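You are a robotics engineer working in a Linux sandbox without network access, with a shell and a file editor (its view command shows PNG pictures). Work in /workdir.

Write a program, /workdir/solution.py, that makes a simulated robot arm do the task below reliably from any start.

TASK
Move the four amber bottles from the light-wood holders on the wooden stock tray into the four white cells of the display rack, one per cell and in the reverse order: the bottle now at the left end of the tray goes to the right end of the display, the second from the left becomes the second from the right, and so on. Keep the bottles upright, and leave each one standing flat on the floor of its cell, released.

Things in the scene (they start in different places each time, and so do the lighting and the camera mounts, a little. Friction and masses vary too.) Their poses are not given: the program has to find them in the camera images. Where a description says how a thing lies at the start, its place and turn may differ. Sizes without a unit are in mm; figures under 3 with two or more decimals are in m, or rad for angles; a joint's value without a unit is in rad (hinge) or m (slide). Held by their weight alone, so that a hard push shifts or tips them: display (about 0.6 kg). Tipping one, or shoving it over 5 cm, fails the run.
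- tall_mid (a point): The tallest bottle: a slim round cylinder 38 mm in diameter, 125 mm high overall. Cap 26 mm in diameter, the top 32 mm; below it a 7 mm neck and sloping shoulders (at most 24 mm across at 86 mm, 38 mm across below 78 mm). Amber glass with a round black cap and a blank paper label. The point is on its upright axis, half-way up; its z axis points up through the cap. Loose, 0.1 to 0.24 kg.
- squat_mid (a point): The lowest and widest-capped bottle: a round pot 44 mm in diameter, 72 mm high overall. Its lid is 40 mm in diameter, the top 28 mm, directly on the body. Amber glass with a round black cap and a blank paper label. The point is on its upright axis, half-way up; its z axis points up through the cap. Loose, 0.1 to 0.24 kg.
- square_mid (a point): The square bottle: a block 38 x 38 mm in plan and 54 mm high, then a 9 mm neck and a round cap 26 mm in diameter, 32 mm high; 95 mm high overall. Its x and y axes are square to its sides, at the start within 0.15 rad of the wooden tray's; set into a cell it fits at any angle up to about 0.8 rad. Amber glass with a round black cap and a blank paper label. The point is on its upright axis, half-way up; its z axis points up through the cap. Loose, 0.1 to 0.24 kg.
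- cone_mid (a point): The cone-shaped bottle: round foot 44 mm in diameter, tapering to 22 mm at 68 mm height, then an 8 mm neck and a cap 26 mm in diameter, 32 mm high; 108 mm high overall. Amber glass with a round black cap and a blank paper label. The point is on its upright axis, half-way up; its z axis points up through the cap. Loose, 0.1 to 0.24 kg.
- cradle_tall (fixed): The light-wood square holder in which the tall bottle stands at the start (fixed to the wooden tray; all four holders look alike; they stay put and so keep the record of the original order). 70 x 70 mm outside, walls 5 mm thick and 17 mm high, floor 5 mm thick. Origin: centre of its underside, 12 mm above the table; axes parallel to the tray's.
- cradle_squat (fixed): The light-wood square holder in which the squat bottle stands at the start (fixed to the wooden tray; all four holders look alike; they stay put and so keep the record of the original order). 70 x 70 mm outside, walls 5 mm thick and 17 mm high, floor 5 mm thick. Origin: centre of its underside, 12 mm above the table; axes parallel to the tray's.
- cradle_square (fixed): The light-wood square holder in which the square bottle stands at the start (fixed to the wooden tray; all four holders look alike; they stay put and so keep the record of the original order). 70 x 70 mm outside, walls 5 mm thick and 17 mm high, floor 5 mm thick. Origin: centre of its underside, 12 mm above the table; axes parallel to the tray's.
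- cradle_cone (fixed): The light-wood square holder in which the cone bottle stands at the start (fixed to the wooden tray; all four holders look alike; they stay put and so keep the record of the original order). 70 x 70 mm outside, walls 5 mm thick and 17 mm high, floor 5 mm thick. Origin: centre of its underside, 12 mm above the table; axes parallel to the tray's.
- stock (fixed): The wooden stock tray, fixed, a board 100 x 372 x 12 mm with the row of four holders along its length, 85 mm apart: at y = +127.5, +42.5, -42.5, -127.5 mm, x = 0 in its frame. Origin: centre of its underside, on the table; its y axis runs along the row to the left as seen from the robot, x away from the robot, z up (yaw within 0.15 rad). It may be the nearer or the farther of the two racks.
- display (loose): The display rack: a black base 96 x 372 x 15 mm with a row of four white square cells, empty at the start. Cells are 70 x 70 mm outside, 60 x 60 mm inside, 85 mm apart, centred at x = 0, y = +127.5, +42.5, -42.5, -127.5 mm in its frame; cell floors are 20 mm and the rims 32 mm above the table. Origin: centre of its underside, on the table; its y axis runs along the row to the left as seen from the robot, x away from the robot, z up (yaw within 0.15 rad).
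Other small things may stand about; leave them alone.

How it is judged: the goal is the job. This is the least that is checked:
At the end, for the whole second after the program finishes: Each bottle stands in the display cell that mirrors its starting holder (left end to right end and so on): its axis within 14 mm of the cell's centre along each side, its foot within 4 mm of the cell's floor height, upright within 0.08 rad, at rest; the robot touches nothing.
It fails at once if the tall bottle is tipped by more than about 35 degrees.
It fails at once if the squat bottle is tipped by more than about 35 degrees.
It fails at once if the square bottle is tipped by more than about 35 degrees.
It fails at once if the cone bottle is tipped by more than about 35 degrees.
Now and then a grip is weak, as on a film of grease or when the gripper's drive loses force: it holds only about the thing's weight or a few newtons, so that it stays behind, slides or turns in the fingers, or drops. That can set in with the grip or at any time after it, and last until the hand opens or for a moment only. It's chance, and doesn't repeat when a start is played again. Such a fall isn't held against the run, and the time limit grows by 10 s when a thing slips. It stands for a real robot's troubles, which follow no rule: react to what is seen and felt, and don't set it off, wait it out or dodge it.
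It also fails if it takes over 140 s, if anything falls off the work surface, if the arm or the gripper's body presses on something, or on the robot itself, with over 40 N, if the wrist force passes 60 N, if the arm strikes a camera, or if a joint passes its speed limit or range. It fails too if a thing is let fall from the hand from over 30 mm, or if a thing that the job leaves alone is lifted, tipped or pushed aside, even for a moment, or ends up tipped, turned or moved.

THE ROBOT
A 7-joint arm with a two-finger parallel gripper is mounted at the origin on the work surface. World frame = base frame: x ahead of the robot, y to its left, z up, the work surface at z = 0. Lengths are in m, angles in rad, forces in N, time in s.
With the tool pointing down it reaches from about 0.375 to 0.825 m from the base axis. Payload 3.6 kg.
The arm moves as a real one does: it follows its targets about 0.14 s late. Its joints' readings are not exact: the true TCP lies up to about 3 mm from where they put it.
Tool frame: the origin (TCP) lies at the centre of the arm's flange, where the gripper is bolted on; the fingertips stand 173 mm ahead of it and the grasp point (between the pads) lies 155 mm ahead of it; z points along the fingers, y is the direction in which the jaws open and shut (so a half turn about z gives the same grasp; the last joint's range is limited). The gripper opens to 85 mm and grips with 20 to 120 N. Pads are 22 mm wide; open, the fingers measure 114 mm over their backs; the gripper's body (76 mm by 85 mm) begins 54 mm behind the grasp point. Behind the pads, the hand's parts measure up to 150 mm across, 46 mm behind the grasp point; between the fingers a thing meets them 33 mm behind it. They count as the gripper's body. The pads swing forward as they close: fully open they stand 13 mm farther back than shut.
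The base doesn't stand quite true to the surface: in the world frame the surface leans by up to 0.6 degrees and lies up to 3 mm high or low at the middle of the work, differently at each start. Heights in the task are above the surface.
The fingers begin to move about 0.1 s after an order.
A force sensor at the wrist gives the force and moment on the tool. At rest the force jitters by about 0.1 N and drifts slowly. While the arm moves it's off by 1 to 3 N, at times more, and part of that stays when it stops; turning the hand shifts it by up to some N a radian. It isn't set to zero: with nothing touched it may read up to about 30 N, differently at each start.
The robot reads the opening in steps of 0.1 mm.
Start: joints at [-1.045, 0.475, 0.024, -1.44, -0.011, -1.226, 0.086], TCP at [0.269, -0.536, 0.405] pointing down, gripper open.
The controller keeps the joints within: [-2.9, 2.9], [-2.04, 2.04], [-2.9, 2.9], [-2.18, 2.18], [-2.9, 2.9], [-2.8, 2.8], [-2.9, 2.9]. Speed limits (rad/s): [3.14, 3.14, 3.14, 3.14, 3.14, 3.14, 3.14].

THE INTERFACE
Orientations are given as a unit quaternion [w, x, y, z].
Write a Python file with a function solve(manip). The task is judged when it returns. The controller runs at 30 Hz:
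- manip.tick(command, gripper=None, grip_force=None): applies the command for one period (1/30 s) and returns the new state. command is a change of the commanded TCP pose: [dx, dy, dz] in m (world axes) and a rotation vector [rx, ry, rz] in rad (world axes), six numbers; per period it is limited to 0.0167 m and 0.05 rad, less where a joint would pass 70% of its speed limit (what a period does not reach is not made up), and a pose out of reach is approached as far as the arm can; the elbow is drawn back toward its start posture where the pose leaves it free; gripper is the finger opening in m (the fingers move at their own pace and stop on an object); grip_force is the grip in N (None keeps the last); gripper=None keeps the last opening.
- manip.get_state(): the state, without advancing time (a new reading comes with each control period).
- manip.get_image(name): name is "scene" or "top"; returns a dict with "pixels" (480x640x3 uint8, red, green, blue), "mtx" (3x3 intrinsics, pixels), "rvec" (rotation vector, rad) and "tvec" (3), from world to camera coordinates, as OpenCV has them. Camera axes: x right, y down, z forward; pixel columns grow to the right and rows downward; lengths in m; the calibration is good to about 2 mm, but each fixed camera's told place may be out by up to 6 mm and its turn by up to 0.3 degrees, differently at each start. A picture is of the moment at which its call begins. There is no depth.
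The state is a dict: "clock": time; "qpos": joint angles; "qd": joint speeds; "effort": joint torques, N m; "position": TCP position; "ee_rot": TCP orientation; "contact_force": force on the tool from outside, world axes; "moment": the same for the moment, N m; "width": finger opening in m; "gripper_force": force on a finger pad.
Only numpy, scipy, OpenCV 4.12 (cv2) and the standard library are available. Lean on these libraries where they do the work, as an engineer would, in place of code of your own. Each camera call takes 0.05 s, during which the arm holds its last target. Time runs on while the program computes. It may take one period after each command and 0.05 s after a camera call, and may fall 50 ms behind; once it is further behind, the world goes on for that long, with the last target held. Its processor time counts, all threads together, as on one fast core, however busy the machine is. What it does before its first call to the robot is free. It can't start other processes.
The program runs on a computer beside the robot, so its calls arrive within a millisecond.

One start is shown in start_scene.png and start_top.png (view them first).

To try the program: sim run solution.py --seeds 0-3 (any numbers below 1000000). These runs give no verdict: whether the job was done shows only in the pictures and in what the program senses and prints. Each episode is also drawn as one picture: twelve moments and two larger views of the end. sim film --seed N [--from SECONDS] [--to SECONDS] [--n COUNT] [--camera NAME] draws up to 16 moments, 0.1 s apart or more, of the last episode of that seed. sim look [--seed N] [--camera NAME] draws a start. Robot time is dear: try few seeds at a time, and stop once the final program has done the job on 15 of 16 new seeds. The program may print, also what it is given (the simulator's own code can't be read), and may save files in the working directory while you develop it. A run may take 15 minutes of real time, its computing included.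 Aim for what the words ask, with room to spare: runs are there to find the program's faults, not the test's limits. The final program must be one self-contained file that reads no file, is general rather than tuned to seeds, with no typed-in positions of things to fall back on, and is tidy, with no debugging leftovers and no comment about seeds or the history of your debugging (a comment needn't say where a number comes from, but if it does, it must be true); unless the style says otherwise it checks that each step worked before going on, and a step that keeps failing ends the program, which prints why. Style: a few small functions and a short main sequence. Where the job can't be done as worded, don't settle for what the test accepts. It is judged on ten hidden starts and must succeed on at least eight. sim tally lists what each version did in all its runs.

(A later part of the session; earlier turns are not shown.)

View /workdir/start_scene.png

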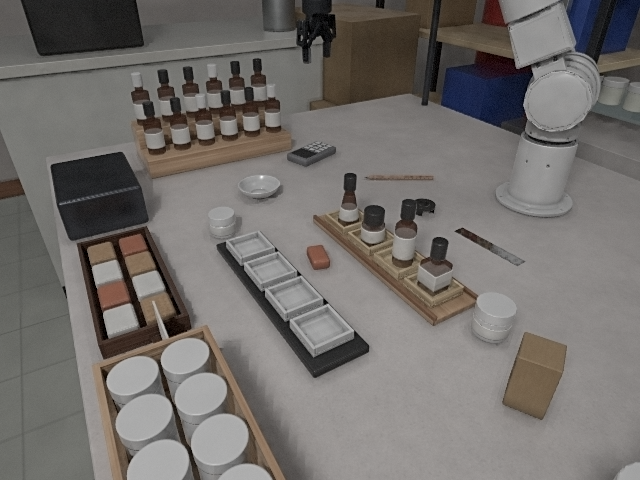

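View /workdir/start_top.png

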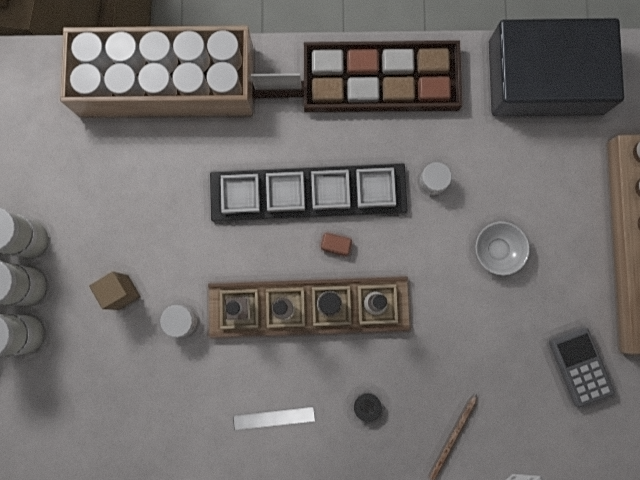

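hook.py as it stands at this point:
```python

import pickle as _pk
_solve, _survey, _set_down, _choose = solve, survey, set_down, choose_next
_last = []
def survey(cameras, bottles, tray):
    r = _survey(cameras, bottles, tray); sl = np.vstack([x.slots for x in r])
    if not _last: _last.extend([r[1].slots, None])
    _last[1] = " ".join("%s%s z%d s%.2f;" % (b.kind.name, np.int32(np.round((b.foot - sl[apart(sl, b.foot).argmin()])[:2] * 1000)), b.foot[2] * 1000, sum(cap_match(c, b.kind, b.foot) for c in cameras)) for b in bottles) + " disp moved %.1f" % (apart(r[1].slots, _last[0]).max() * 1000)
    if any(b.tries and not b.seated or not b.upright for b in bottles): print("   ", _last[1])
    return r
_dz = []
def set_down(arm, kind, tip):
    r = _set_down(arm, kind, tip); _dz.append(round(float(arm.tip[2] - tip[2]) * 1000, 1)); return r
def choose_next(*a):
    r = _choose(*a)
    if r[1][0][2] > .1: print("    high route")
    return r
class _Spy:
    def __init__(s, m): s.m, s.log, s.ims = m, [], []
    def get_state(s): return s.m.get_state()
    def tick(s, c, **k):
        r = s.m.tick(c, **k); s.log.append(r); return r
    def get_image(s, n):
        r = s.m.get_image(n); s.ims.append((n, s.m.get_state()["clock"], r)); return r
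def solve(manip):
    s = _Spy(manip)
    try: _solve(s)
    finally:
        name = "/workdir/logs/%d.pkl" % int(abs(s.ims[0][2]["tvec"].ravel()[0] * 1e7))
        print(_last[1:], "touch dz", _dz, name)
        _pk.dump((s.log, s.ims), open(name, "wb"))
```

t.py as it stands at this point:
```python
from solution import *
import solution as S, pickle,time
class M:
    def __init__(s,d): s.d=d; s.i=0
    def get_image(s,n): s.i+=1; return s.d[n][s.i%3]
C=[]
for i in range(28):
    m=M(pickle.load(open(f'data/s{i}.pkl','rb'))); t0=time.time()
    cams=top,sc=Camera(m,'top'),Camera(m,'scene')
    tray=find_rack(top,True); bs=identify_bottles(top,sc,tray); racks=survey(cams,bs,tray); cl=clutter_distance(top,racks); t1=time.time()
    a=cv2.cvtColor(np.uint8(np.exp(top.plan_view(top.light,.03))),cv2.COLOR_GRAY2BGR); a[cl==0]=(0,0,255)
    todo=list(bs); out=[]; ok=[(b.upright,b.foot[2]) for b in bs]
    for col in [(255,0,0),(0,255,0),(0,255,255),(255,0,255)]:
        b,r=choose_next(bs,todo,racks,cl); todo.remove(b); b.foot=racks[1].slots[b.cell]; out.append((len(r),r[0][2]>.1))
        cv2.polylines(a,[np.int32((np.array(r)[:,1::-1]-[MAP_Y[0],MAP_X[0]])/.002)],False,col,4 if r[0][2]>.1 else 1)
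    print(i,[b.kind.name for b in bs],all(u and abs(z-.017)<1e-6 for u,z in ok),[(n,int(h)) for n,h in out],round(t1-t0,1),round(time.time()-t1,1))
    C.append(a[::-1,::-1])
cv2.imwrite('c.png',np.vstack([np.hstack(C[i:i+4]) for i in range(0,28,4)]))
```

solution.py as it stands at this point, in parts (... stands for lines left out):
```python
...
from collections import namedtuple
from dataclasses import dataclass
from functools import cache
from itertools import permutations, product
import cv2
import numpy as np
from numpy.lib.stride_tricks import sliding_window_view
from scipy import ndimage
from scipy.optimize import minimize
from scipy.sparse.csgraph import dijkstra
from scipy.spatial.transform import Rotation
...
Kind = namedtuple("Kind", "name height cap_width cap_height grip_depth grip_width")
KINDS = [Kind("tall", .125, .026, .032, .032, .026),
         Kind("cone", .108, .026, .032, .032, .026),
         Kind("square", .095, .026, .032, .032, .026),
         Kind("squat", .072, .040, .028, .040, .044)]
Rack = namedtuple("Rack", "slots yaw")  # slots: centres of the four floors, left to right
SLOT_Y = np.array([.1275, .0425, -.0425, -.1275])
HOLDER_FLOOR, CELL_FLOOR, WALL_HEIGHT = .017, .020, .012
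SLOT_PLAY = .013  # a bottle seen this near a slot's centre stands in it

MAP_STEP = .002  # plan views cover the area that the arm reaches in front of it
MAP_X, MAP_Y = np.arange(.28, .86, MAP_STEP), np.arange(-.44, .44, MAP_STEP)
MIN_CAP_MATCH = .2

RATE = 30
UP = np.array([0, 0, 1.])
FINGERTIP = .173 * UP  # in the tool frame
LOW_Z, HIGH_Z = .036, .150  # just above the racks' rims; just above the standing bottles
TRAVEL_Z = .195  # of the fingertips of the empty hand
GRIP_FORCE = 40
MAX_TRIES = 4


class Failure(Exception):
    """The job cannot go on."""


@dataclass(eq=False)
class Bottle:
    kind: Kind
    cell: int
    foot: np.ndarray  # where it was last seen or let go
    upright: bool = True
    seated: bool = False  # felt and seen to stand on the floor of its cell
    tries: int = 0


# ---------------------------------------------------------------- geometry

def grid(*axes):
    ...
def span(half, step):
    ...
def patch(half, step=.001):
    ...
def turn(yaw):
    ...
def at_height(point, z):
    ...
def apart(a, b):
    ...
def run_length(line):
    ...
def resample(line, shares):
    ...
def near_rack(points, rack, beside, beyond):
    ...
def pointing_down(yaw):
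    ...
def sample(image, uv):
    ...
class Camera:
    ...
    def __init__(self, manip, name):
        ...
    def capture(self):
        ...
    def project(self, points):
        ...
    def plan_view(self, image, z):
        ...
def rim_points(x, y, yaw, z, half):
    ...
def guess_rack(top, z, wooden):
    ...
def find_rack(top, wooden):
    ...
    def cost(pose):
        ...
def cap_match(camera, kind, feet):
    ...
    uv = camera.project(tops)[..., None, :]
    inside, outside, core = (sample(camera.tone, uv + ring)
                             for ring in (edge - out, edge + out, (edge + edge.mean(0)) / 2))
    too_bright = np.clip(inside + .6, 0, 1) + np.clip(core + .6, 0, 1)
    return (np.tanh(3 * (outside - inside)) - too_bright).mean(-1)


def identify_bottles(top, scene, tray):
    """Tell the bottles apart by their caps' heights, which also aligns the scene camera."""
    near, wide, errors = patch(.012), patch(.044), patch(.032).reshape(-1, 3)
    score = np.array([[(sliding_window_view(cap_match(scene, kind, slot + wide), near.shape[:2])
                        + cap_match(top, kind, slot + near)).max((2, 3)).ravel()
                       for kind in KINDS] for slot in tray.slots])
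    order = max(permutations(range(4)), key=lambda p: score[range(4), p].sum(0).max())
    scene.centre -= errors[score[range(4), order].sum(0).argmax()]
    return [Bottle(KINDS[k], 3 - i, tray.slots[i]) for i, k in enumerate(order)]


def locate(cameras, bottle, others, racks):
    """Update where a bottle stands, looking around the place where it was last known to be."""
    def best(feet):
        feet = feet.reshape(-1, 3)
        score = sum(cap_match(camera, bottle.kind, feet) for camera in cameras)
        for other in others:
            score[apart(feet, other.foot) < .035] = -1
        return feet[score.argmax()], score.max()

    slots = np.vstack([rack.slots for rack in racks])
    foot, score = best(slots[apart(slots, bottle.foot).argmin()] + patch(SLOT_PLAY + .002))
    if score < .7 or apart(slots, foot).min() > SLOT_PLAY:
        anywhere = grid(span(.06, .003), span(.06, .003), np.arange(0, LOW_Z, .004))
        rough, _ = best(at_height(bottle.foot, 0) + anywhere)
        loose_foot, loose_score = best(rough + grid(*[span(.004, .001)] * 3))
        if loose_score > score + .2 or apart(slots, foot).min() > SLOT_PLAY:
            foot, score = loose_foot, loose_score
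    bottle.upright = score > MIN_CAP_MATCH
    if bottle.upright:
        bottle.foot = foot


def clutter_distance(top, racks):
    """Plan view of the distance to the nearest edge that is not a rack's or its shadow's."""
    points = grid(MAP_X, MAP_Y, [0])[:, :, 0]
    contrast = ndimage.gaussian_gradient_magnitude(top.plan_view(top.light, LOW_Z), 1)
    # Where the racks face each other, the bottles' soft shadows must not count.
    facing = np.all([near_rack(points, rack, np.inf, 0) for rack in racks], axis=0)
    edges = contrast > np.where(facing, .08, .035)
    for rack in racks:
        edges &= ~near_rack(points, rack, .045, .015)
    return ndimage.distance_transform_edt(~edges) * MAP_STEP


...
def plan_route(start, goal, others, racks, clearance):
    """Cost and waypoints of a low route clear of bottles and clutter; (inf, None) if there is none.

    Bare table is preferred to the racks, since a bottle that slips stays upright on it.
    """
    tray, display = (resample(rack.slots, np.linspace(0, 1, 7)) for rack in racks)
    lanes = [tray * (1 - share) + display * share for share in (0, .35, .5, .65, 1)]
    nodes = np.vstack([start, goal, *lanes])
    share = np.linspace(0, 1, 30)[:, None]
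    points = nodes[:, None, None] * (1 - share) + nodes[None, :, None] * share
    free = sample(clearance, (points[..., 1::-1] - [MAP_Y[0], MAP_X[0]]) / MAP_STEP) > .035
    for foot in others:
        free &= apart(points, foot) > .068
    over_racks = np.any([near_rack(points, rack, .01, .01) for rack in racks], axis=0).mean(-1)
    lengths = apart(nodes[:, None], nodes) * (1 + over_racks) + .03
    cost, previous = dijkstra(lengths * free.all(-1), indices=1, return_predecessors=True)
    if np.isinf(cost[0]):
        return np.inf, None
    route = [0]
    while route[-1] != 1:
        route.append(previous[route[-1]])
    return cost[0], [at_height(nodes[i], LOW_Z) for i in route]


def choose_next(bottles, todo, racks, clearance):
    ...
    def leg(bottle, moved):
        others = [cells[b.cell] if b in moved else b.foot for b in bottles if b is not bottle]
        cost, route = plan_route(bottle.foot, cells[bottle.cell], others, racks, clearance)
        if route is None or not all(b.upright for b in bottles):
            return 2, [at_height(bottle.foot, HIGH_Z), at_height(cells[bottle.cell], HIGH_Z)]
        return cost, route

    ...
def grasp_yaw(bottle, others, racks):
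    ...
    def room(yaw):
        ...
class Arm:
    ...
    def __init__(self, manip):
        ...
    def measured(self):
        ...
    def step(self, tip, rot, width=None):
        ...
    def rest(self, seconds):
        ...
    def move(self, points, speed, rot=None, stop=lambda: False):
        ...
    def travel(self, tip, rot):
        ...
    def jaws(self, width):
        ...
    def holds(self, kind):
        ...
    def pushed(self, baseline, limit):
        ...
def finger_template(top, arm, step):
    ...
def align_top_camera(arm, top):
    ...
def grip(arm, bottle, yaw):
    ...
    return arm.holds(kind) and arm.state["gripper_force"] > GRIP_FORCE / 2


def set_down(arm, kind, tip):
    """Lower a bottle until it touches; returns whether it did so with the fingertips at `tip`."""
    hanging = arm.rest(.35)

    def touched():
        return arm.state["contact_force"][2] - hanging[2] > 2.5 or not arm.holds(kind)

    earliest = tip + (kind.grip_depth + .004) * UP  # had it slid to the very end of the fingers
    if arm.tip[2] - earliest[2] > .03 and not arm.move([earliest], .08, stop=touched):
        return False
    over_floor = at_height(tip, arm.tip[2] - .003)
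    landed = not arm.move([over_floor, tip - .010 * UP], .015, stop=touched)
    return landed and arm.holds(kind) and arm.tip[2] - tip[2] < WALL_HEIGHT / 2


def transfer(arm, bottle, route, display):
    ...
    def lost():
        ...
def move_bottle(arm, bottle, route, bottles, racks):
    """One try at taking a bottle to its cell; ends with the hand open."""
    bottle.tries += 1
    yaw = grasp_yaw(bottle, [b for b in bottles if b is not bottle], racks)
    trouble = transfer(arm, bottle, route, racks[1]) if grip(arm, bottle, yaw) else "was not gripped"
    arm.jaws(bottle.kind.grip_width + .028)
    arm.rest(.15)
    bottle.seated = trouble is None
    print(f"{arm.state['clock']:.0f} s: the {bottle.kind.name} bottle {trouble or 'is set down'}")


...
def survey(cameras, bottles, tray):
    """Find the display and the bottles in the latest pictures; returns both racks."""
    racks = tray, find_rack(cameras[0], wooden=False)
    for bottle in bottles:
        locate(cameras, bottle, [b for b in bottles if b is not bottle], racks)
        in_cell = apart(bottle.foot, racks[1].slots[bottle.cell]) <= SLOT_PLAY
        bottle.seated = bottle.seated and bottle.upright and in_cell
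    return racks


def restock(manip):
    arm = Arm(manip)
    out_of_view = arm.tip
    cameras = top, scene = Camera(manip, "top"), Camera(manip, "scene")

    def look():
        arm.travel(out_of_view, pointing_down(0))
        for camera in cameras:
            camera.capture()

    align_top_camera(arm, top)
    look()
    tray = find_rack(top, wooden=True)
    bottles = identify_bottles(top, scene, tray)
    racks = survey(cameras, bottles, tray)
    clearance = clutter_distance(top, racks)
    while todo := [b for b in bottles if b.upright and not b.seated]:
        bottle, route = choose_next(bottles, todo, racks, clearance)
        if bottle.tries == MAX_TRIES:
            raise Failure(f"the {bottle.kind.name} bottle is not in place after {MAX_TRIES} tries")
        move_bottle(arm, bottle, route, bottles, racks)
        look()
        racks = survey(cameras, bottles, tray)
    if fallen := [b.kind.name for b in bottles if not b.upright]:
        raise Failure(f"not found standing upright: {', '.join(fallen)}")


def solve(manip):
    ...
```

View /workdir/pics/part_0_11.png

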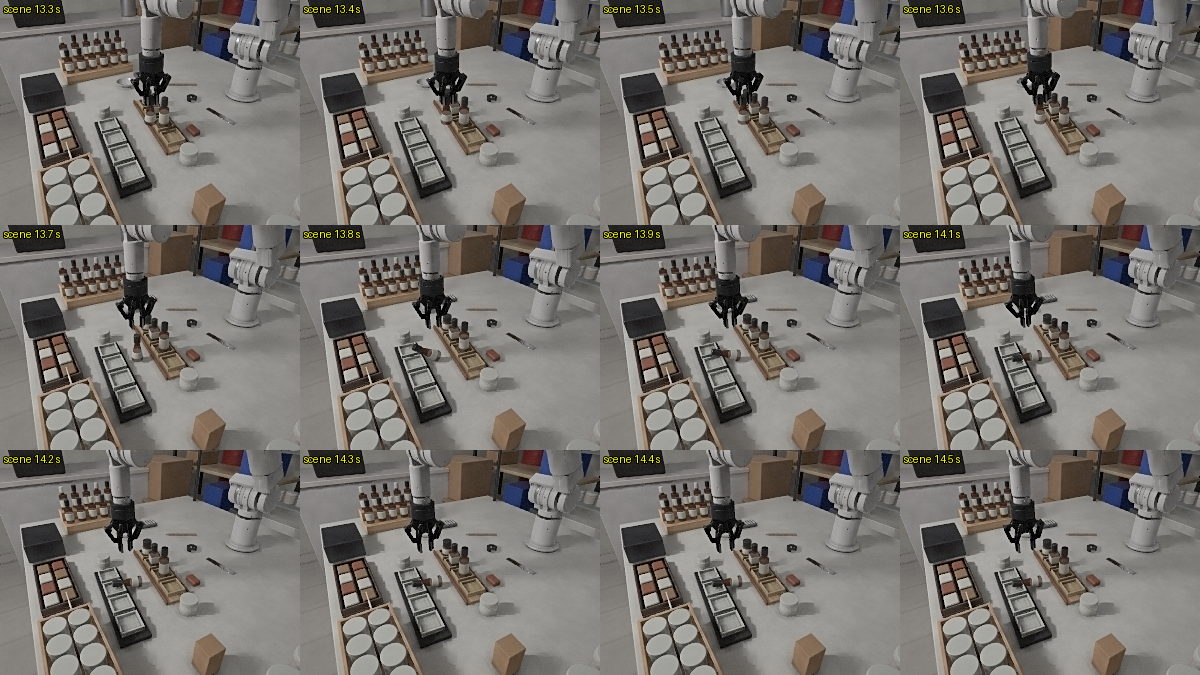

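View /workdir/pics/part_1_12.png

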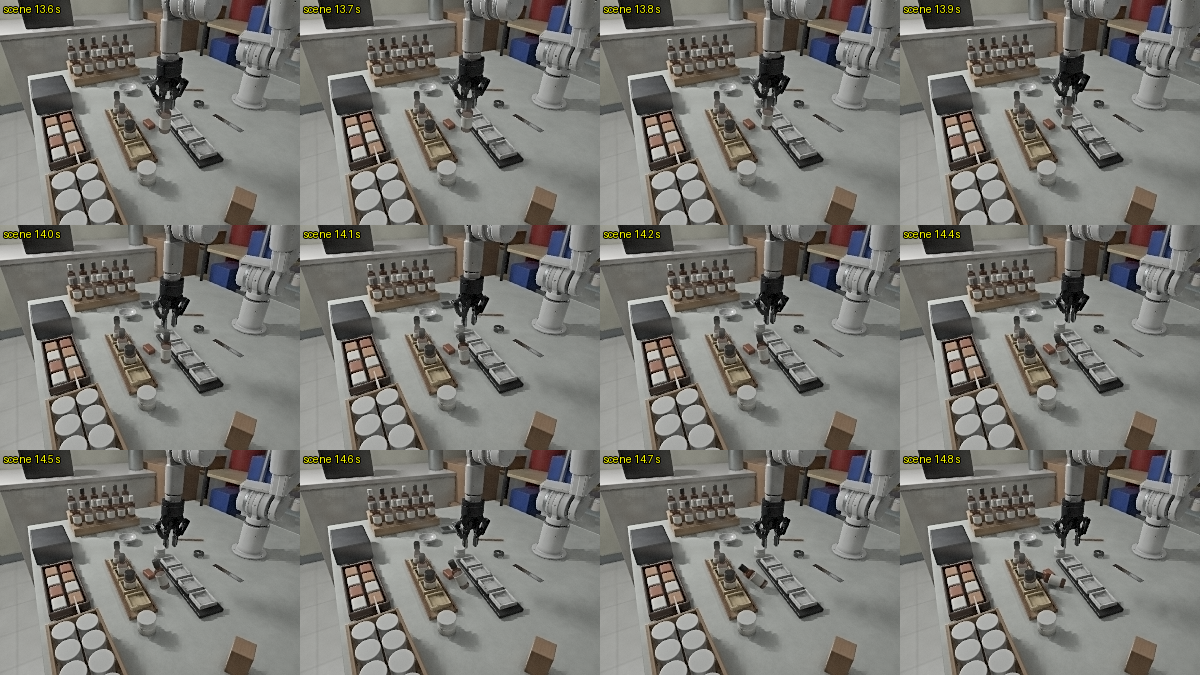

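```bash
cd /workdir; python3 - <<'E'
s=open('solution.py').read()
def rep(a,b):
    global s
    assert s.count(a)==1,a
    s=s.replace(a,b)
a=s.index("def locate("); b=s.index("def clutter_distance")
s=s[:a]+'''def locate(cameras, bottle, others, racks):
    """Where a bottle's foot is: in the slot nearest its last known place, or else near by."""
    def best(feet):
        feet = feet.reshape(-1, 3)
        supported = np.any([near_rack(feet, rack, .01, .01) for rack in racks], axis=0)
        possible = supported | (np.abs(feet[:, 2]) < .0045)
        for other in others:
            possible &= apart(feet, other.foot) > .035
        score = sum(cap_match(camera, bottle.kind, feet) for camera in cameras)
        score[~possible] = -np.inf
        return feet[score.argmax()], score.max()

    slots = np.vstack([rack.slots for rack in racks])
    slot = slots[apart(slots, bottle.foot).argmin()]
    foot, score = best(slot + patch(SLOT_PLAY + .002))
    if score < MIN_CAP_MATCH or apart(slot, foot) > SLOT_PLAY:
        around = grid(span(.06, .003), span(.06, .003), np.arange(0, LOW_Z, .004))
        rough, _ = best(at_height(bottle.foot, 0) + around)
        foot, score = best(rough + grid(*[span(.004, .001)] * 3))
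    if score < MIN_CAP_MATCH:
        raise Failure(f"the {bottle.kind.name} bottle is not to be seen standing upright")
    return foot


'''+s[b:]
rep("MIN_CAP_MATCH = .2\n","MIN_CAP_MATCH = .25  # summed over both cameras\n")
rep("    upright: bool = True\n","")
rep("        if route is None or not all(b.upright for b in bottles):\n            return 2, [at_height(bottle.foot, HIGH_Z), at_height(cells[bottle.cell], HIGH_Z)]\n        return cost, route\n","        return plan_route(bottle.foot, cells[bottle.cell], others, racks, clearance)\n")
rep("        cost, route = plan_route(bottle.foot, cells[bottle.cell], others, racks, clearance)\n","")
rep("        return np.inf, None\n","        return HIGH_ROUTE_COST, [at_height(start, HIGH_Z), at_height(goal, HIGH_Z)]\n")
rep('''"""Cost and waypoints of a low route clear of bottles and clutter; (inf, None) if there is none.

    Bare table is preferred to the racks, since a bottle that slips stays upright on it.''','''"""Cost and waypoints of a low route round bottles and clutter, or else a high one over them.

    Bare table is preferred to the racks: a bottle that slips has more chance of staying upright.''')
rep("GRIP_FORCE = 40\n","HIGH_ROUTE_COST = 2\nGRIP_FORCE = 40\n")
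rep('''    if arm.tip[2] - earliest[2] > .03 and not arm.move([earliest], .08, stop=touched):
        return False
''','''    if arm.tip[2] - earliest[2] > .03 and not arm.move([earliest], .08, stop=touched):
        if arm.holds(kind):
            raise Failure(f"something is in the way below the {kind.name} bottle")
        return False
''')
rep('''        locate(cameras, bottle, [b for b in bottles if b is not bottle], racks)
        in_cell = apart(bottle.foot, racks[1].slots[bottle.cell]) <= SLOT_PLAY
        bottle.seated = bottle.seated and bottle.upright and in_cell
''','''        bottle.foot = locate(cameras, bottle, [b for b in bottles if b is not bottle], racks)
        bottle.seated &= apart(bottle.foot, racks[1].slots[bottle.cell]) <= SLOT_PLAY
''')
rep("if b.upright and not b.seated]","if not b.seated]")
rep('''    if fallen := [b.kind.name for b in bottles if not b.upright]:
        raise Failure(f"not found standing upright: {', '.join(fallen)}")
''','')
rep('''    trouble = transfer(arm, bottle, route, racks[1]) if grip(arm, bottle, yaw) else "was not gripped"
''','''    gripped = grip(arm, bottle, yaw)
    trouble = transfer(arm, bottle, route, racks[1]) if gripped else "was not gripped firmly"
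''')
# the fast part of a descent from the high route tolerates the force sensor's error in motion
rep("not arm.move([earliest], .08, stop=touched):","not arm.move([earliest], .06, stop=lambda: touched(6)):")
rep("    def touched():\n        return arm.state[\"contact_force\"][2] - hanging[2] > 2.5 or","    def touched(limit=2.5):\n        return arm.state[\"contact_force\"][2] - hanging[2] > limit or")
rep("    if arm.tip[2] - earliest[2] > .03 and not","    far_above = arm.tip[2] - earliest[2] > .03\n    if far_above and not")
open('solution.py','w').write(s)
h=open('hook.py').read().replace(" or not b.upright",""); open('hook.py','w').write(h)
E
awk 'length>100{print FILENAME": "FNR}' solution.py; sed -i 's/(b.upright,b.foot\[2\])/(True,b.foot[2])/' t.py; python3 t.py | grep -E ", 1\)|False|Error"; cat solution.py hook.py > dev.py; sim run dev.py --seeds 100-107
```

```text
seed 100: ran (72.38 s, 2.27 s of it while the program computed)
  peaks (forces smoothed over 0.04 s; joint_speed as a share of its limit): {'wrist_N': 6.13, 'joint_speed': 0.35}
  printed:
    19 s: the tall bottle is set down
    36 s: the square bottle is set down
    52 s: the squat bottle is set down
    68 s: the cone bottle is set down
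    Done: all four bottles stand in their cells.
    ['square[ 4 -1] z20 s0.85; tall[ 3 -2] z20 s1.33; squat[5 2] z20 s0.90; cone[5 3] z20 s1.16; disp moved 0.6'] touch dz [-1.4, -1.6, -1.5, -1.9] /workdir/logs/192094.pkl
seed 101: ran (69.98 s, 2.4 s of it while the program computed)
  peaks (forces smoothed over 0.04 s; joint_speed as a share of its limit): {'wrist_N': 15.59, 'joint_speed': 0.37}
  printed:
    19 s: the tall bottle is set down
    33 s: the square bottle is set down
    50 s: the squat bottle is set down
    66 s: the cone bottle is set down
    Done: all four bottles stand in their cells.
    ['cone[-1  3] z20 s1.23; squat[0 2] z20 s1.51; square[0 0] z20 s1.54; tall[1 0] z20 s1.42; disp moved 0.4'] touch dz [-2.6, -1.5, -1.1, -0.3] /workdir/logs/17721.pkl
seed 102: ran (72.68 s, 2.39 s of it while the program computed)
  peaks (forces smoothed over 0.04 s; joint_speed as a share of its limit): {'wrist_N': 5.5, 'joint_speed': 0.32}
  printed:
    20 s: the squat bottle is set down
    36 s: the tall bottle is set down
    51 s: the cone bottle is set down
    68 s: the square bottle is set down
    Done: all four bottles stand in their cells.
    ['tall[-2  2] z20 s1.12; squat[-3  2] z20 s0.83; cone[-3  1] z20 s0.84; square[-3  1] z20 s0.81; disp moved 0.5'] touch dz [-1.1, -2.3, -0.5, 0.8] /workdir/logs/71231.pkl
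seed 103: ran (70.23 s, 2.34 s of it while the program computed)
  peaks (forces smoothed over 0.04 s; joint_speed as a share of its limit): {'wrist_N': 18.64, 'joint_speed': 0.36}
  printed:
    18 s: the cone bottle is set down
    34 s: the tall bottle is set down
    50 s: the square bottle is set down
    66 s: the squat bottle is set down
    Done: all four bottles stand in their cells.
    ['tall[0 0] z20 s1.12; cone[1 0] z20 s1.40; squat[ 0 -2] z20 s1.38; square[ 0 -2] z20 s1.16; disp moved 0.3'] touch dz [-1.3, -1.8, -0.5, -0.4] /workdir/logs/235.pkl
seed 104: ran (72.73 s, 2.02 s of it while the program computed)
  peaks (forces smoothed over 0.04 s; joint_speed as a share of its limit): {'wrist_N': 4.15, 'joint_speed': 0.33}
  printed:
    21 s: the squat bottle is set down
    36 s: the tall bottle is set down
    52 s: the square bottle is set down
    68 s: the cone bottle is set down
    Done: all four bottles stand in their cells.
    ['squat[-3  2] z20 s1.40; tall[1 2] z20 s1.41; square[-2  1] z20 s1.75; cone[-1  0] z20 s1.38; disp moved 0.4'] touch dz [-2.5, -2.3, -1.3, -0.3] /workdir/logs/204923.pkl
seed 105: ran (72.95 s, 2.13 s of it while the program computed)
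  peaks (forces smoothed over 0.04 s; joint_speed as a share of its limit): {'wrist_N': 8.76, 'joint_speed': 0.34}
  printed:
        high route
    23 s: the cone bottle is set down
    38 s: the tall bottle is set down
    54 s: the squat bottle is set down
    69 s: the square bottle is set down
    Done: all four bottles stand in their cells.
    ['cone[ 6 -8] z20 s1.11; tall[ 5 -7] z20 s1.41; square[4 0] z20 s0.92; squat[6 3] z20 s0.72; disp moved 0.3'] touch dz [2.1, -0.2, -1.5, -1.7] /workdir/logs/72002.pkl
seed 106: ran (72.23 s, 2.18 s of it while the program computed)
  peaks (forces smoothed over 0.04 s; joint_speed as a share of its limit): {'wrist_N': 21.64, 'joint_speed': 0.39}
  printed:
    22 s: the squat bottle is set down
    37 s: the tall bottle is set down
    52 s: the cone bottle is set down
    68 s: the square bottle is set down
    Done: all four bottles stand in their cells.
    ['squat[-2  2] z20 s1.34; tall[0 0] z20 s1.50; cone[1 3] z20 s1.31; square[0 2] z20 s1.38; disp moved 0.4'] touch dz [-2.6, -2.6, -1.2, 0.1] /workdir/logs/119811.pkl
seed 107: ran (83.84 s, 2.42 s of it while the program computed)
  peaks (forces smoothed over 0.04 s; joint_speed as a share of its limit): {'wrist_N': 6.21, 'joint_speed': 0.35}
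  printed:
    21 s: the square bottle is set down
    37 s: the tall bottle is set down
    53 s: the squat bottle is set down
    63 s: the cone bottle stayed behind
        square[-2  3] z20 s1.10; cone[-4 -4] z17 s1.28; squat[-3 -1] z20 s1.21; tall[1 1] z20 s1.03; disp moved 0.8
    79 s: the cone bottle is set down
    Done: all four bottles stand in their cells.
    ['square[-1  3] z20 s1.10; cone[-1  2] z20 s1.18; squat[-3 -1] z20 s1.19; tall[1 1] z20 s1.04; disp moved 0.9'] touch dz [-0.4, -2.1, 1.7, -1.4] /workdir/logs/260953.pkl
seed 100 drawn, picture: /workdir/pics/film_49_100.png
seed 101 drawn, picture: /workdir/pics/film_49_101.png
seed 102 drawn, picture: /workdir/pics/film_49_102.png
seed 103 drawn, picture: /workdir/pics/film_49_103.png
seed 104 drawn, picture: /workdir/pics/film_49_104.png
seed 105 drawn, picture: /workdir/pics/film_49_105.png
seed 106 drawn, picture: /workdir/pics/film_49_106.png
seed 107 drawn, picture: /workdir/pics/film_49_107.png
8 run
```

```bash
cd /workdir; cat > an.py <<'E'
from solution import *
import pickle,sys
rows=[]
for f in sys.argv[1:]:
    log,ims=pickle.load(open(f'logs/{f}.pkl','rb'))
    T=[x for x in ims if x[0]=='top']; S=[x for x in ims if x[0]=='scene']
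    class M:
        q={'top':iter(T),'scene':iter(S)}
        def get_image(s,n): return next(s.q[n])[2]
    m=M(); top,sc=cams=Camera(m,'top'),Camera(m,'scene'); c0=top.centre.copy(); s0=sc.centre.copy()
    class A:
        st=[s for s in log if s['clock']<=T[3][1]][-1]
        rot=Rotation.from_quat(st['ee_rot'],scalar_first=True); tip=st['position']+rot.apply(FINGERTIP)
        def step(*a,**k):pass
        def travel(*a):pass
    align_top_camera(A(),top); print(f,'spot',A.tip.round(3),'top err',(c0-top.centre)*1000)
    def crop(c,im,p,w,h,z,pts):
        uv=c.project(p); a=cv2.resize(cv2.getRectSubPix(im[2]['pixels'],(w,h),tuple(uv)),None,fx=z,fy=z,interpolation=cv2.INTER_CUBIC)[...,::-1].copy()
        for q in pts: cv2.circle(a,np.int32(np.round((c.project(q)-uv)*z+[w*z/2-.5,h*z/2-.5])),1,(0,255,0),-1)
        return a
    r=[crop(top,T[3],A.tip,70,70,4,[A.tip])]
    top.capture(); sc.capture(); tray=find_rack(top,True); bs=identify_bottles(top,sc,tray); racks=survey(cams,bs,tray); print(' scene err',(s0-sc.centre)*1000, 'tray',tray.slots.mean(0).round(3),round(tray.yaw,2),'disp',racks[1].slots.mean(0).round(3))
    for b in bs: 
        P=b.foot+patch(.012).reshape(-1,3); print('  ',b.kind.name,'top-only minus joint',((P[cap_match(top,b.kind,P).argmax()]-b.foot)*1000).round(),'scene-only',((P[cap_match(sc,b.kind,P).argmax()]-b.foot)*1000).round())
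    r.append(crop(top,T[6],tray.slots.mean(0)+.04*UP,205,70,4,[b.foot+b.kind.height*UP for b in bs]+list(rim_points(*tray.slots.mean(0)[:2],tray.yaw,.029,.0325)[::3])))
    d=racks[1]
    r.append(crop(top,T[-1],d.slots.mean(0)+.04*UP,205,70,4,[d.slots[b.cell]+b.kind.height*UP for b in bs]+list(rim_points(*d.slots.mean(0)[:2],d.yaw,.032,.0325)[::3])))
    rows.append(np.hstack(r))
cv2.imwrite('a.png',np.vstack(rows))
E
python3 an.py 72002 192094 71231 41098 268898 17721
```

View /workdir/a.png

View /workdir/pics/film_49_105.png

```text
72002 spot [ 0.636 -0.007  0.196] top err [7.5 7.5 0. ]
 scene err [-13. -17.   0.] tray [ 0.462 -0.042  0.017] -0.0 disp [ 0.592 -0.14   0.02 ]
   cone top-only minus joint [-2. -5.  0.] scene-only [0. 0. 0.]
   tall top-only minus joint [0. 0. 0.] scene-only [-1. -1.  0.]
   square top-only minus joint [0. 0. 0.] scene-only [ 1. -1.  0.]
   squat top-only minus joint [-6.  6.  0.] scene-only [-1. -1.  0.]
192094 spot [ 0.535 -0.061  0.196] top err [-1.5 -8.   0. ]
 scene err [-6. -6.  0.] tray [ 0.486 -0.001  0.017] -0.14 disp [ 0.673 -0.085  0.02 ]
   square top-only minus joint [-3. -4.  0.] scene-only [0. 0. 0.]
   tall top-only minus joint [0. 0. 0.] scene-only [-1. -1.  0.]
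   squat top-only minus joint [0. 0. 0.] scene-only [1. 1. 0.]
   cone top-only minus joint [0. 0. 0.] scene-only [-1. -1.  0.]
71231 spot [ 0.567 -0.106  0.197] top err [6. 3. 0.]
 scene err [4. 5. 0.] tray [0.536 0.021 0.017] -0.06 disp [0.696 0.029 0.02 ]
   tall top-only minus joint [0. 1. 0.] scene-only [0. 0. 0.]
   squat top-only minus joint [0. 0. 0.] scene-only [ 0. -1.  0.]
   cone top-only minus joint [2. 0. 0.] scene-only [-1. -1.  0.]
   square top-only minus joint [ 6. -3.  0.] scene-only [0. 0. 0.]
41098 spot [ 0.534 -0.002  0.198] top err [-3.5 -0.5  0. ]
 scene err [-8. -9.  0.] tray [0.45  0.045 0.017] -0.13 disp [0.681 0.03  0.02 ]
   cone top-only minus joint [2. 1. 0.] scene-only [0. 0. 0.]
   square top-only minus joint [0. 0. 0.] scene-only [-1.  0.  0.]
   squat top-only minus joint [-1.  1.  0.] scene-only [1. 0. 0.]
   tall top-only minus joint [0. 0. 0.] scene-only [-1. -3.  0.]
268898 spot [ 0.546 -0.062  0.196] top err [-1.  -1.5  0. ]
 scene err [ 1. -3.  0.] tray [ 0.468 -0.067  0.017] -0.03 disp [ 0.673 -0.064  0.02 ]
   tall top-only minus joint [0. 0. 0.] scene-only [-3. -4.  0.]
   squat top-only minus joint [-1.  1.  0.] scene-only [1. 0. 0.]
   cone top-only minus joint [-2.  4.  0.] scene-only [-1. -2.  0.]
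   square top-only minus joint [0. 0. 0.] scene-only [0. 2. 0.]
17721 spot [ 0.585 -0.021  0.197] top err [ 0.5 -0.5  0. ]
 scene err [8. 5. 0.] tray [ 0.548 -0.037  0.017] 0.03 disp [ 0.401 -0.127  0.02 ]
   cone top-only minus joint [1. 1. 0.] scene-only [-6. -8.  0.]
   squat top-only minus joint [ 0. -1.  0.] scene-only [0. 0. 0.]
   square top-only minus joint [ 7. -2.  0.] scene-only [0. 0. 0.]
   tall top-only minus joint [0. 0. 0.] scene-only [ 0. -1.  0.]
```

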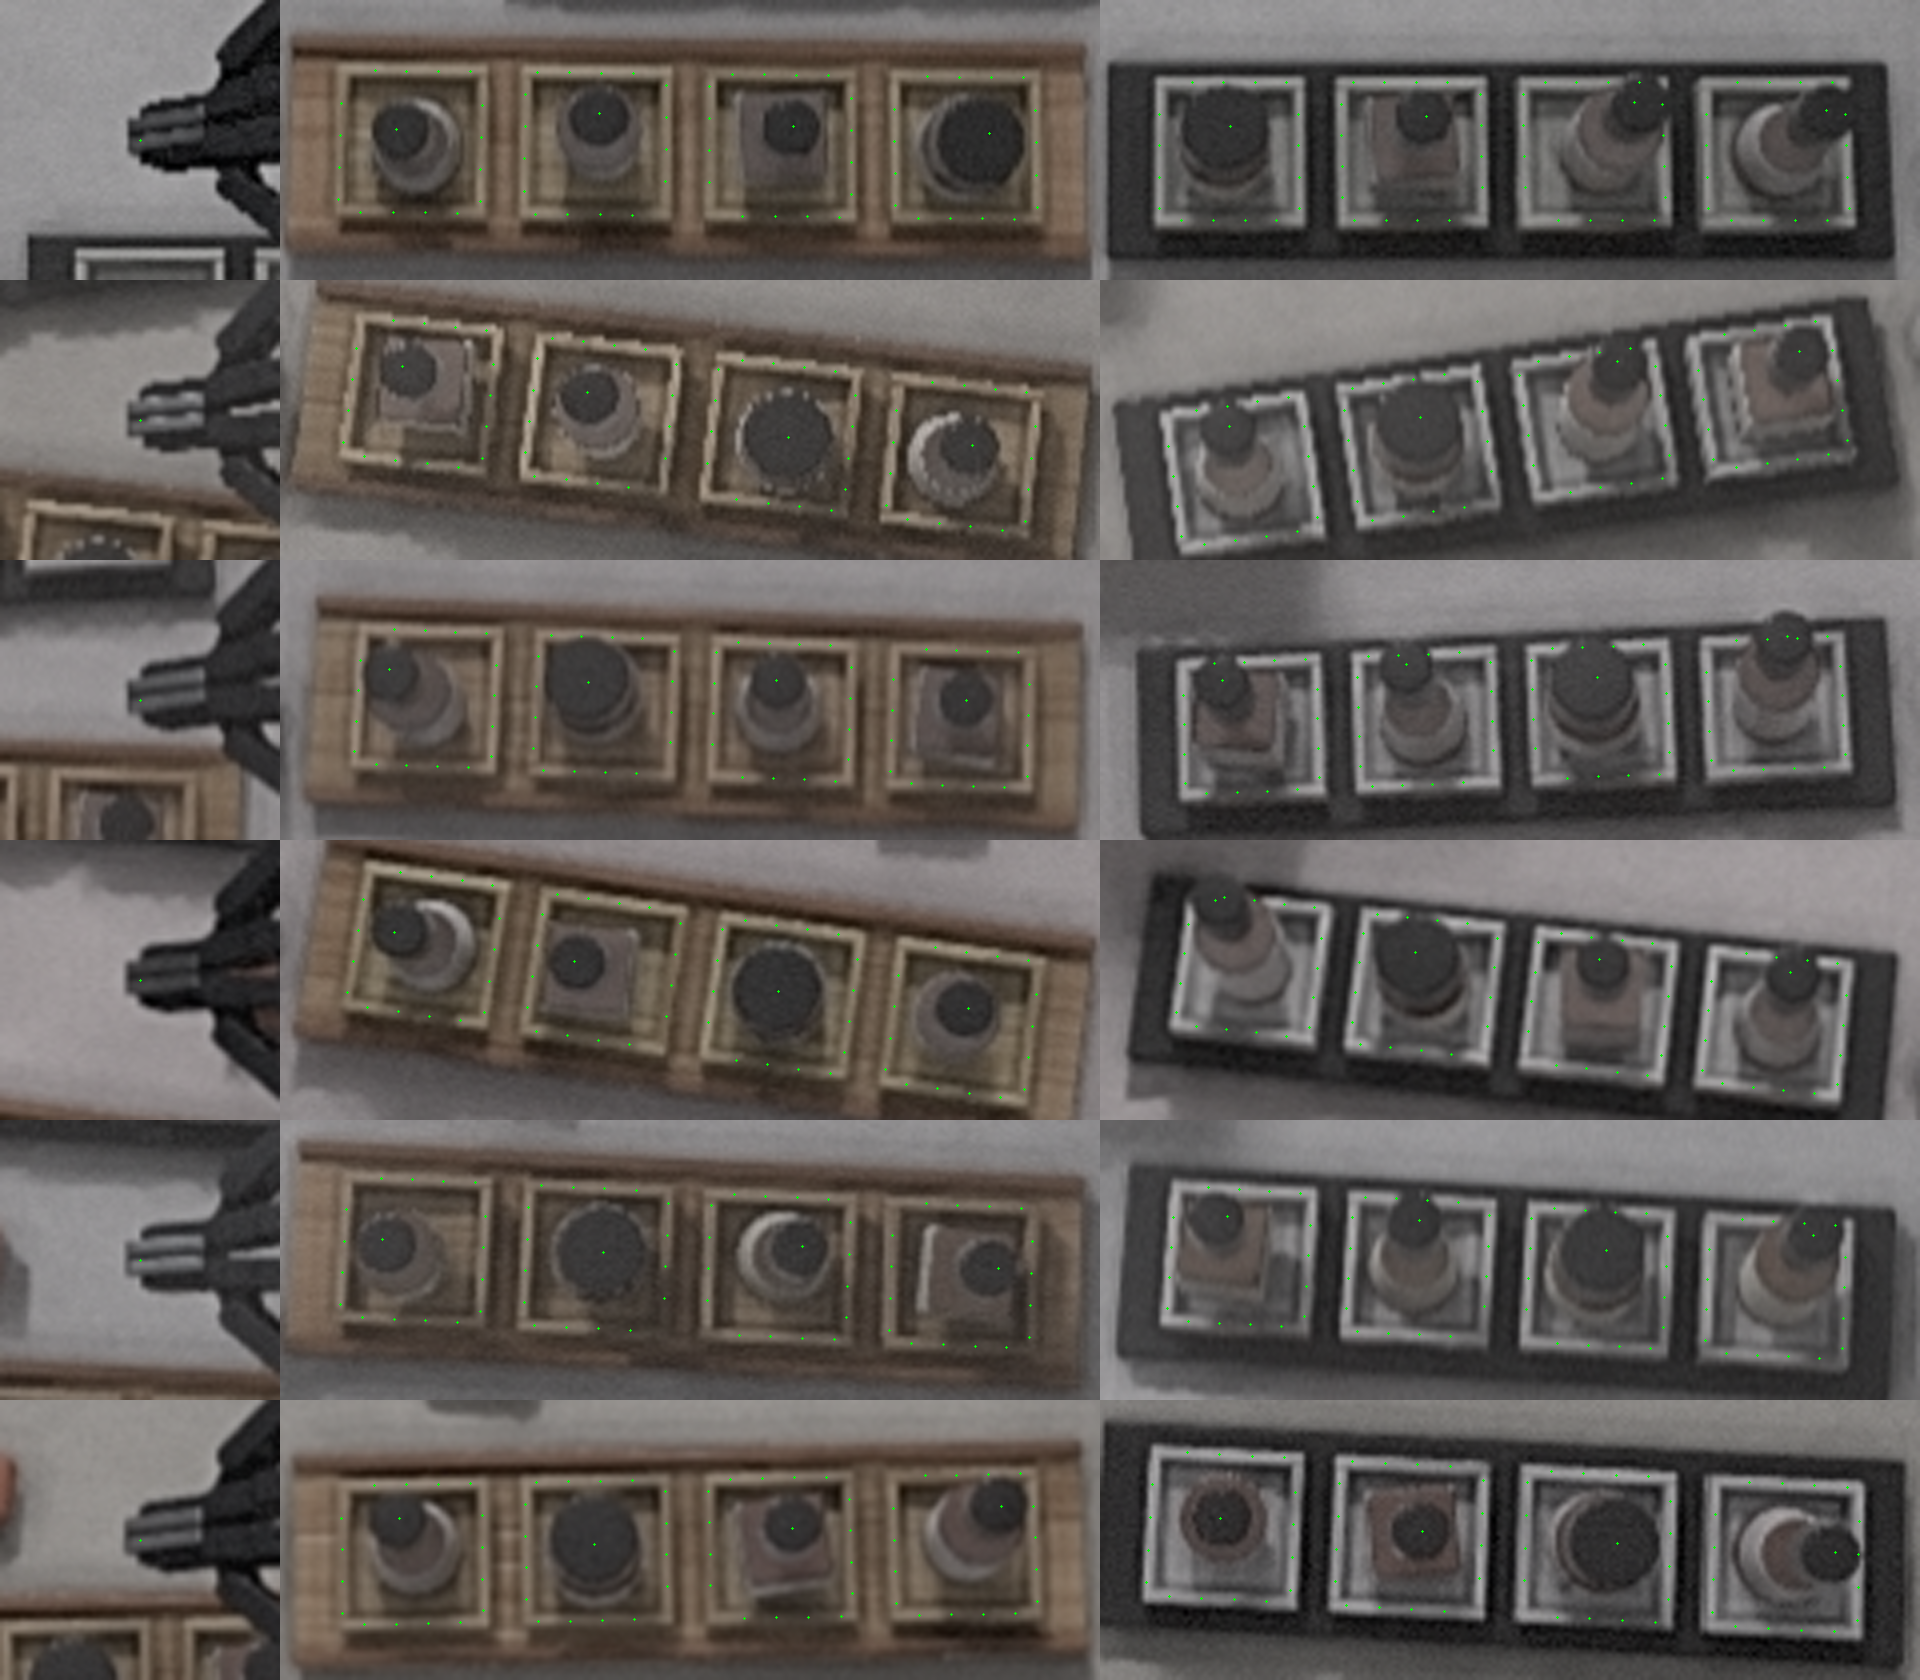

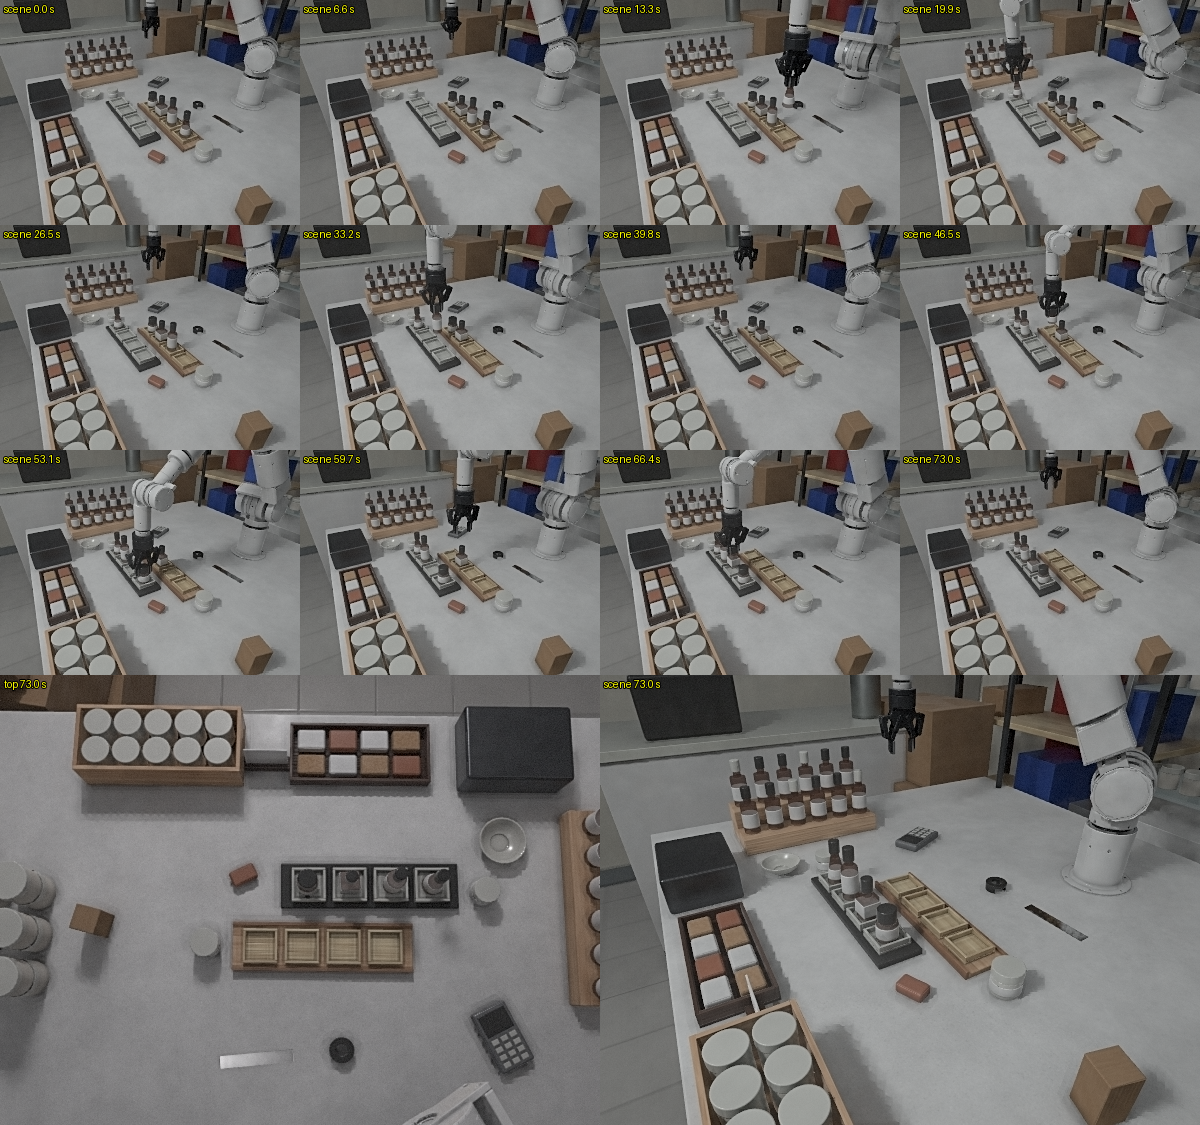

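```bash
cd /workdir; cp solution.py old.py; python3 - <<'E'
s=open('solution.py').read()
a=s.index("def identify_bottles"); b=s.index("def locate(")
s=s[:a]+'''def identify_bottles(top, scene, tray):
    """Tell the bottles apart by their caps' heights, which also aligns the scene camera."""
    near = patch(.012)
    sight = tray.slots.mean(0) + .1 * UP - scene.centre
    for reach in (.032, .008):
        wide, errors = patch(.012 + reach), patch(reach).reshape(-1, 3)
        score = np.array([[(sliding_window_view(cap_match(scene, kind, slot + wide), near.shape[:2])
                            + cap_match(top, kind, slot + near)).max((2, 3)).ravel()
                           for kind in KINDS] for slot in tray.slots])
        order = max(permutations(range(4)), key=lambda p: score[range(4), p].sum(0).max())
        error = errors[score[range(4), order].sum(0).argmax()]
        scene.centre -= error - sight * (error @ sight) / (sight @ sight)  # only across the view
    return [Bottle(KINDS[k], 3 - i, tray.slots[i]) for i, k in enumerate(order)]


'''+s[b:]
open('solution.py','w').write(s)
E
cat > an2.py <<'E'
import numpy as np, pickle,sys, old, solution
from scipy.spatial.transform import Rotation
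for f in "72002 192094 71231 41098 268898 17721 235 204923 119811 260953 38080 61081 92125 389407".split():
  log,ims=pickle.load(open(f'logs/{f}.pkl','rb'))
  T=[x for x in ims if x[0]=='top']; S=[x for x in ims if x[0]=='scene']
  for L in (old,solution):
    class M:
        q={'top':iter(T[:9]+T[-3:]),'scene':iter(S[:6]+S[-3:])}
        def get_image(s,n): return next(s.q[n])[2]
    m=M(); top,sc=cams=L.Camera(m,'top'),L.Camera(m,'scene')
    class A:
        st=[s for s in log if s['clock']<=T[3][1]][-1]
        rot=Rotation.from_quat(st['ee_rot'],scalar_first=True); tip=st['position']+rot.apply(L.FINGERTIP)
        def step(*a,**k):pass
        def travel(*a):pass
    L.align_top_camera(A(),top)
    top.capture(); sc.capture(); tray=L.find_rack(top,True); bs=L.identify_bottles(top,sc,tray); racks=L.survey(cams,bs,tray)
    s1=sum(L.cap_match(c,b.kind,b.foot) for c in cams for b in bs)
    for b in bs: b.foot=racks[1].slots[b.cell]
    top.capture(); sc.capture(); racks=L.survey(cams,bs,tray)
    print(f,L.__name__[:3],[b.kind.name[:5] for b in bs],'%.2f %.2f'%(s1,sum(L.cap_match(c,b.kind,b.foot) for c in cams for b in bs)),np.int32(np.round([(b.foot-racks[1].slots[b.cell])[:2]*1000 for b in bs])).tolist())
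E
python3 an2.py; python3 t.py | cut -d']' -f1 > new.txt; sed 's/from solution import/from old import/' t.py > t0.py; python3 t0.py | cut -d']' -f1 | diff - new.txt && echo same ids
```

```text
72002 old ['cone', 'tall', 'squar', 'squat'] 5.66 4.16 [[6, -8], [5, -7], [4, 0], [6, 3]]
72002 sol ['cone', 'tall', 'squar', 'squat'] 5.57 4.28 [[0, -2], [0, -3], [0, 2], [-2, 3]]
192094 old ['squar', 'tall', 'squat', 'cone'] 5.08 4.24 [[4, -1], [3, -2], [5, 2], [5, 3]]
192094 sol ['squar', 'tall', 'squat', 'cone'] 5.00 4.54 [[1, -2], [2, -2], [-2, 1], [3, 2]]
71231 old ['tall', 'squat', 'cone', 'squar'] 4.60 3.61 [[-2, 2], [-3, 2], [-3, 1], [-3, 1]]
71231 sol ['tall', 'squat', 'cone', 'squar'] 4.74 4.01 [[-1, 1], [-4, 2], [-2, 1], [-2, 2]]
41098 old ['cone', 'squar', 'squat', 'tall'] 5.87 3.63 [[4, -2], [5, -1], [-4, -1], [3, 0]]
41098 sol ['cone', 'squar', 'squat', 'tall'] 5.73 3.59 [[1, -2], [-1, -2], [-4, 0], [5, 2]]
268898 old ['tall', 'squat', 'cone', 'squar'] 4.80 3.85 [[3, -2], [-2, 1], [5, -1], [1, 5]]
268898 sol ['tall', 'squat', 'cone', 'squar'] 4.78 3.89 [[3, -1], [-1, 1], [4, -1], [1, 5]]
17721 old ['cone', 'squat', 'squar', 'tall'] 4.31 5.70 [[-1, 3], [0, 2], [0, 0], [1, 0]]
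17721 sol ['cone', 'squat', 'squar', 'tall'] 4.42 5.60 [[-1, 3], [-1, 2], [0, 0], [0, 0]]
235 old ['tall', 'cone', 'squat', 'squar'] 4.67 5.06 [[0, 0], [1, 0], [0, -2], [0, -2]]
235 sol ['tall', 'cone', 'squat', 'squar'] 4.71 5.27 [[-1, 0], [1, 0], [0, -2], [0, -2]]
204923 old ['squat', 'tall', 'squar', 'cone'] 6.95 5.94 [[-3, 2], [1, 2], [-2, 1], [-1, 0]]
204923 sol ['squat', 'tall', 'squar', 'cone'] 6.98 5.95 [[-3, 2], [1, 1], [-2, 0], [-1, 0]]
119811 old ['squat', 'tall', 'cone', 'squar'] 4.57 5.52 [[-2, 2], [0, 0], [1, 3], [0, 2]]
119811 sol ['squat', 'tall', 'cone', 'squar'] 4.56 5.49 [[-1, 2], [0, 0], [-1, -1], [0, 2]]
260953 old ['squar', 'cone', 'squat', 'tall'] 5.12 4.52 [[-1, 3], [-1, 2], [-3, -1], [1, 1]]
260953 sol ['squar', 'cone', 'squat', 'tall'] 5.34 4.51 [[1, 2], [1, 2], [-2, -1], [1, -2]]
38080 old ['tall', 'cone', 'squat', 'squar'] 4.25 4.75 [[0, -2], [2, -2], [2, -2], [2, 0]]
38080 sol ['tall', 'cone', 'squat', 'squar'] 4.37 4.91 [[0, -2], [2, -2], [1, -3], [1, 0]]
61081 old ['squar', 'cone', 'squat', 'tall'] 4.80 5.34 [[1, 0], [-1, -4], [-2, -3], [1, 2]]
61081 sol ['squar', 'cone', 'squat', 'tall'] 4.80 5.35 [[1, 0], [-1, -4], [-2, -3], [1, 2]]
92125 old ['squat', 'cone', 'tall', 'squar'] 4.25 5.16 [[-2, -1], [0, -1], [0, 1], [-2, 0]]
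92125 sol ['squat', 'cone', 'tall', 'squar'] 4.24 5.10 [[-2, -1], [0, -1], [0, 1], [-2, 0]]
389407 old ['tall', 'squat', 'squar', 'cone'] 5.29 4.30 [[-1, -3], [-2, -1], [-2, 0], [0, 2]]
389407 sol ['tall', 'squat', 'squar', 'cone'] 5.39 4.50 [[0, -4], [-2, -2], [-1, 0], [1, 1]]
same ids
```

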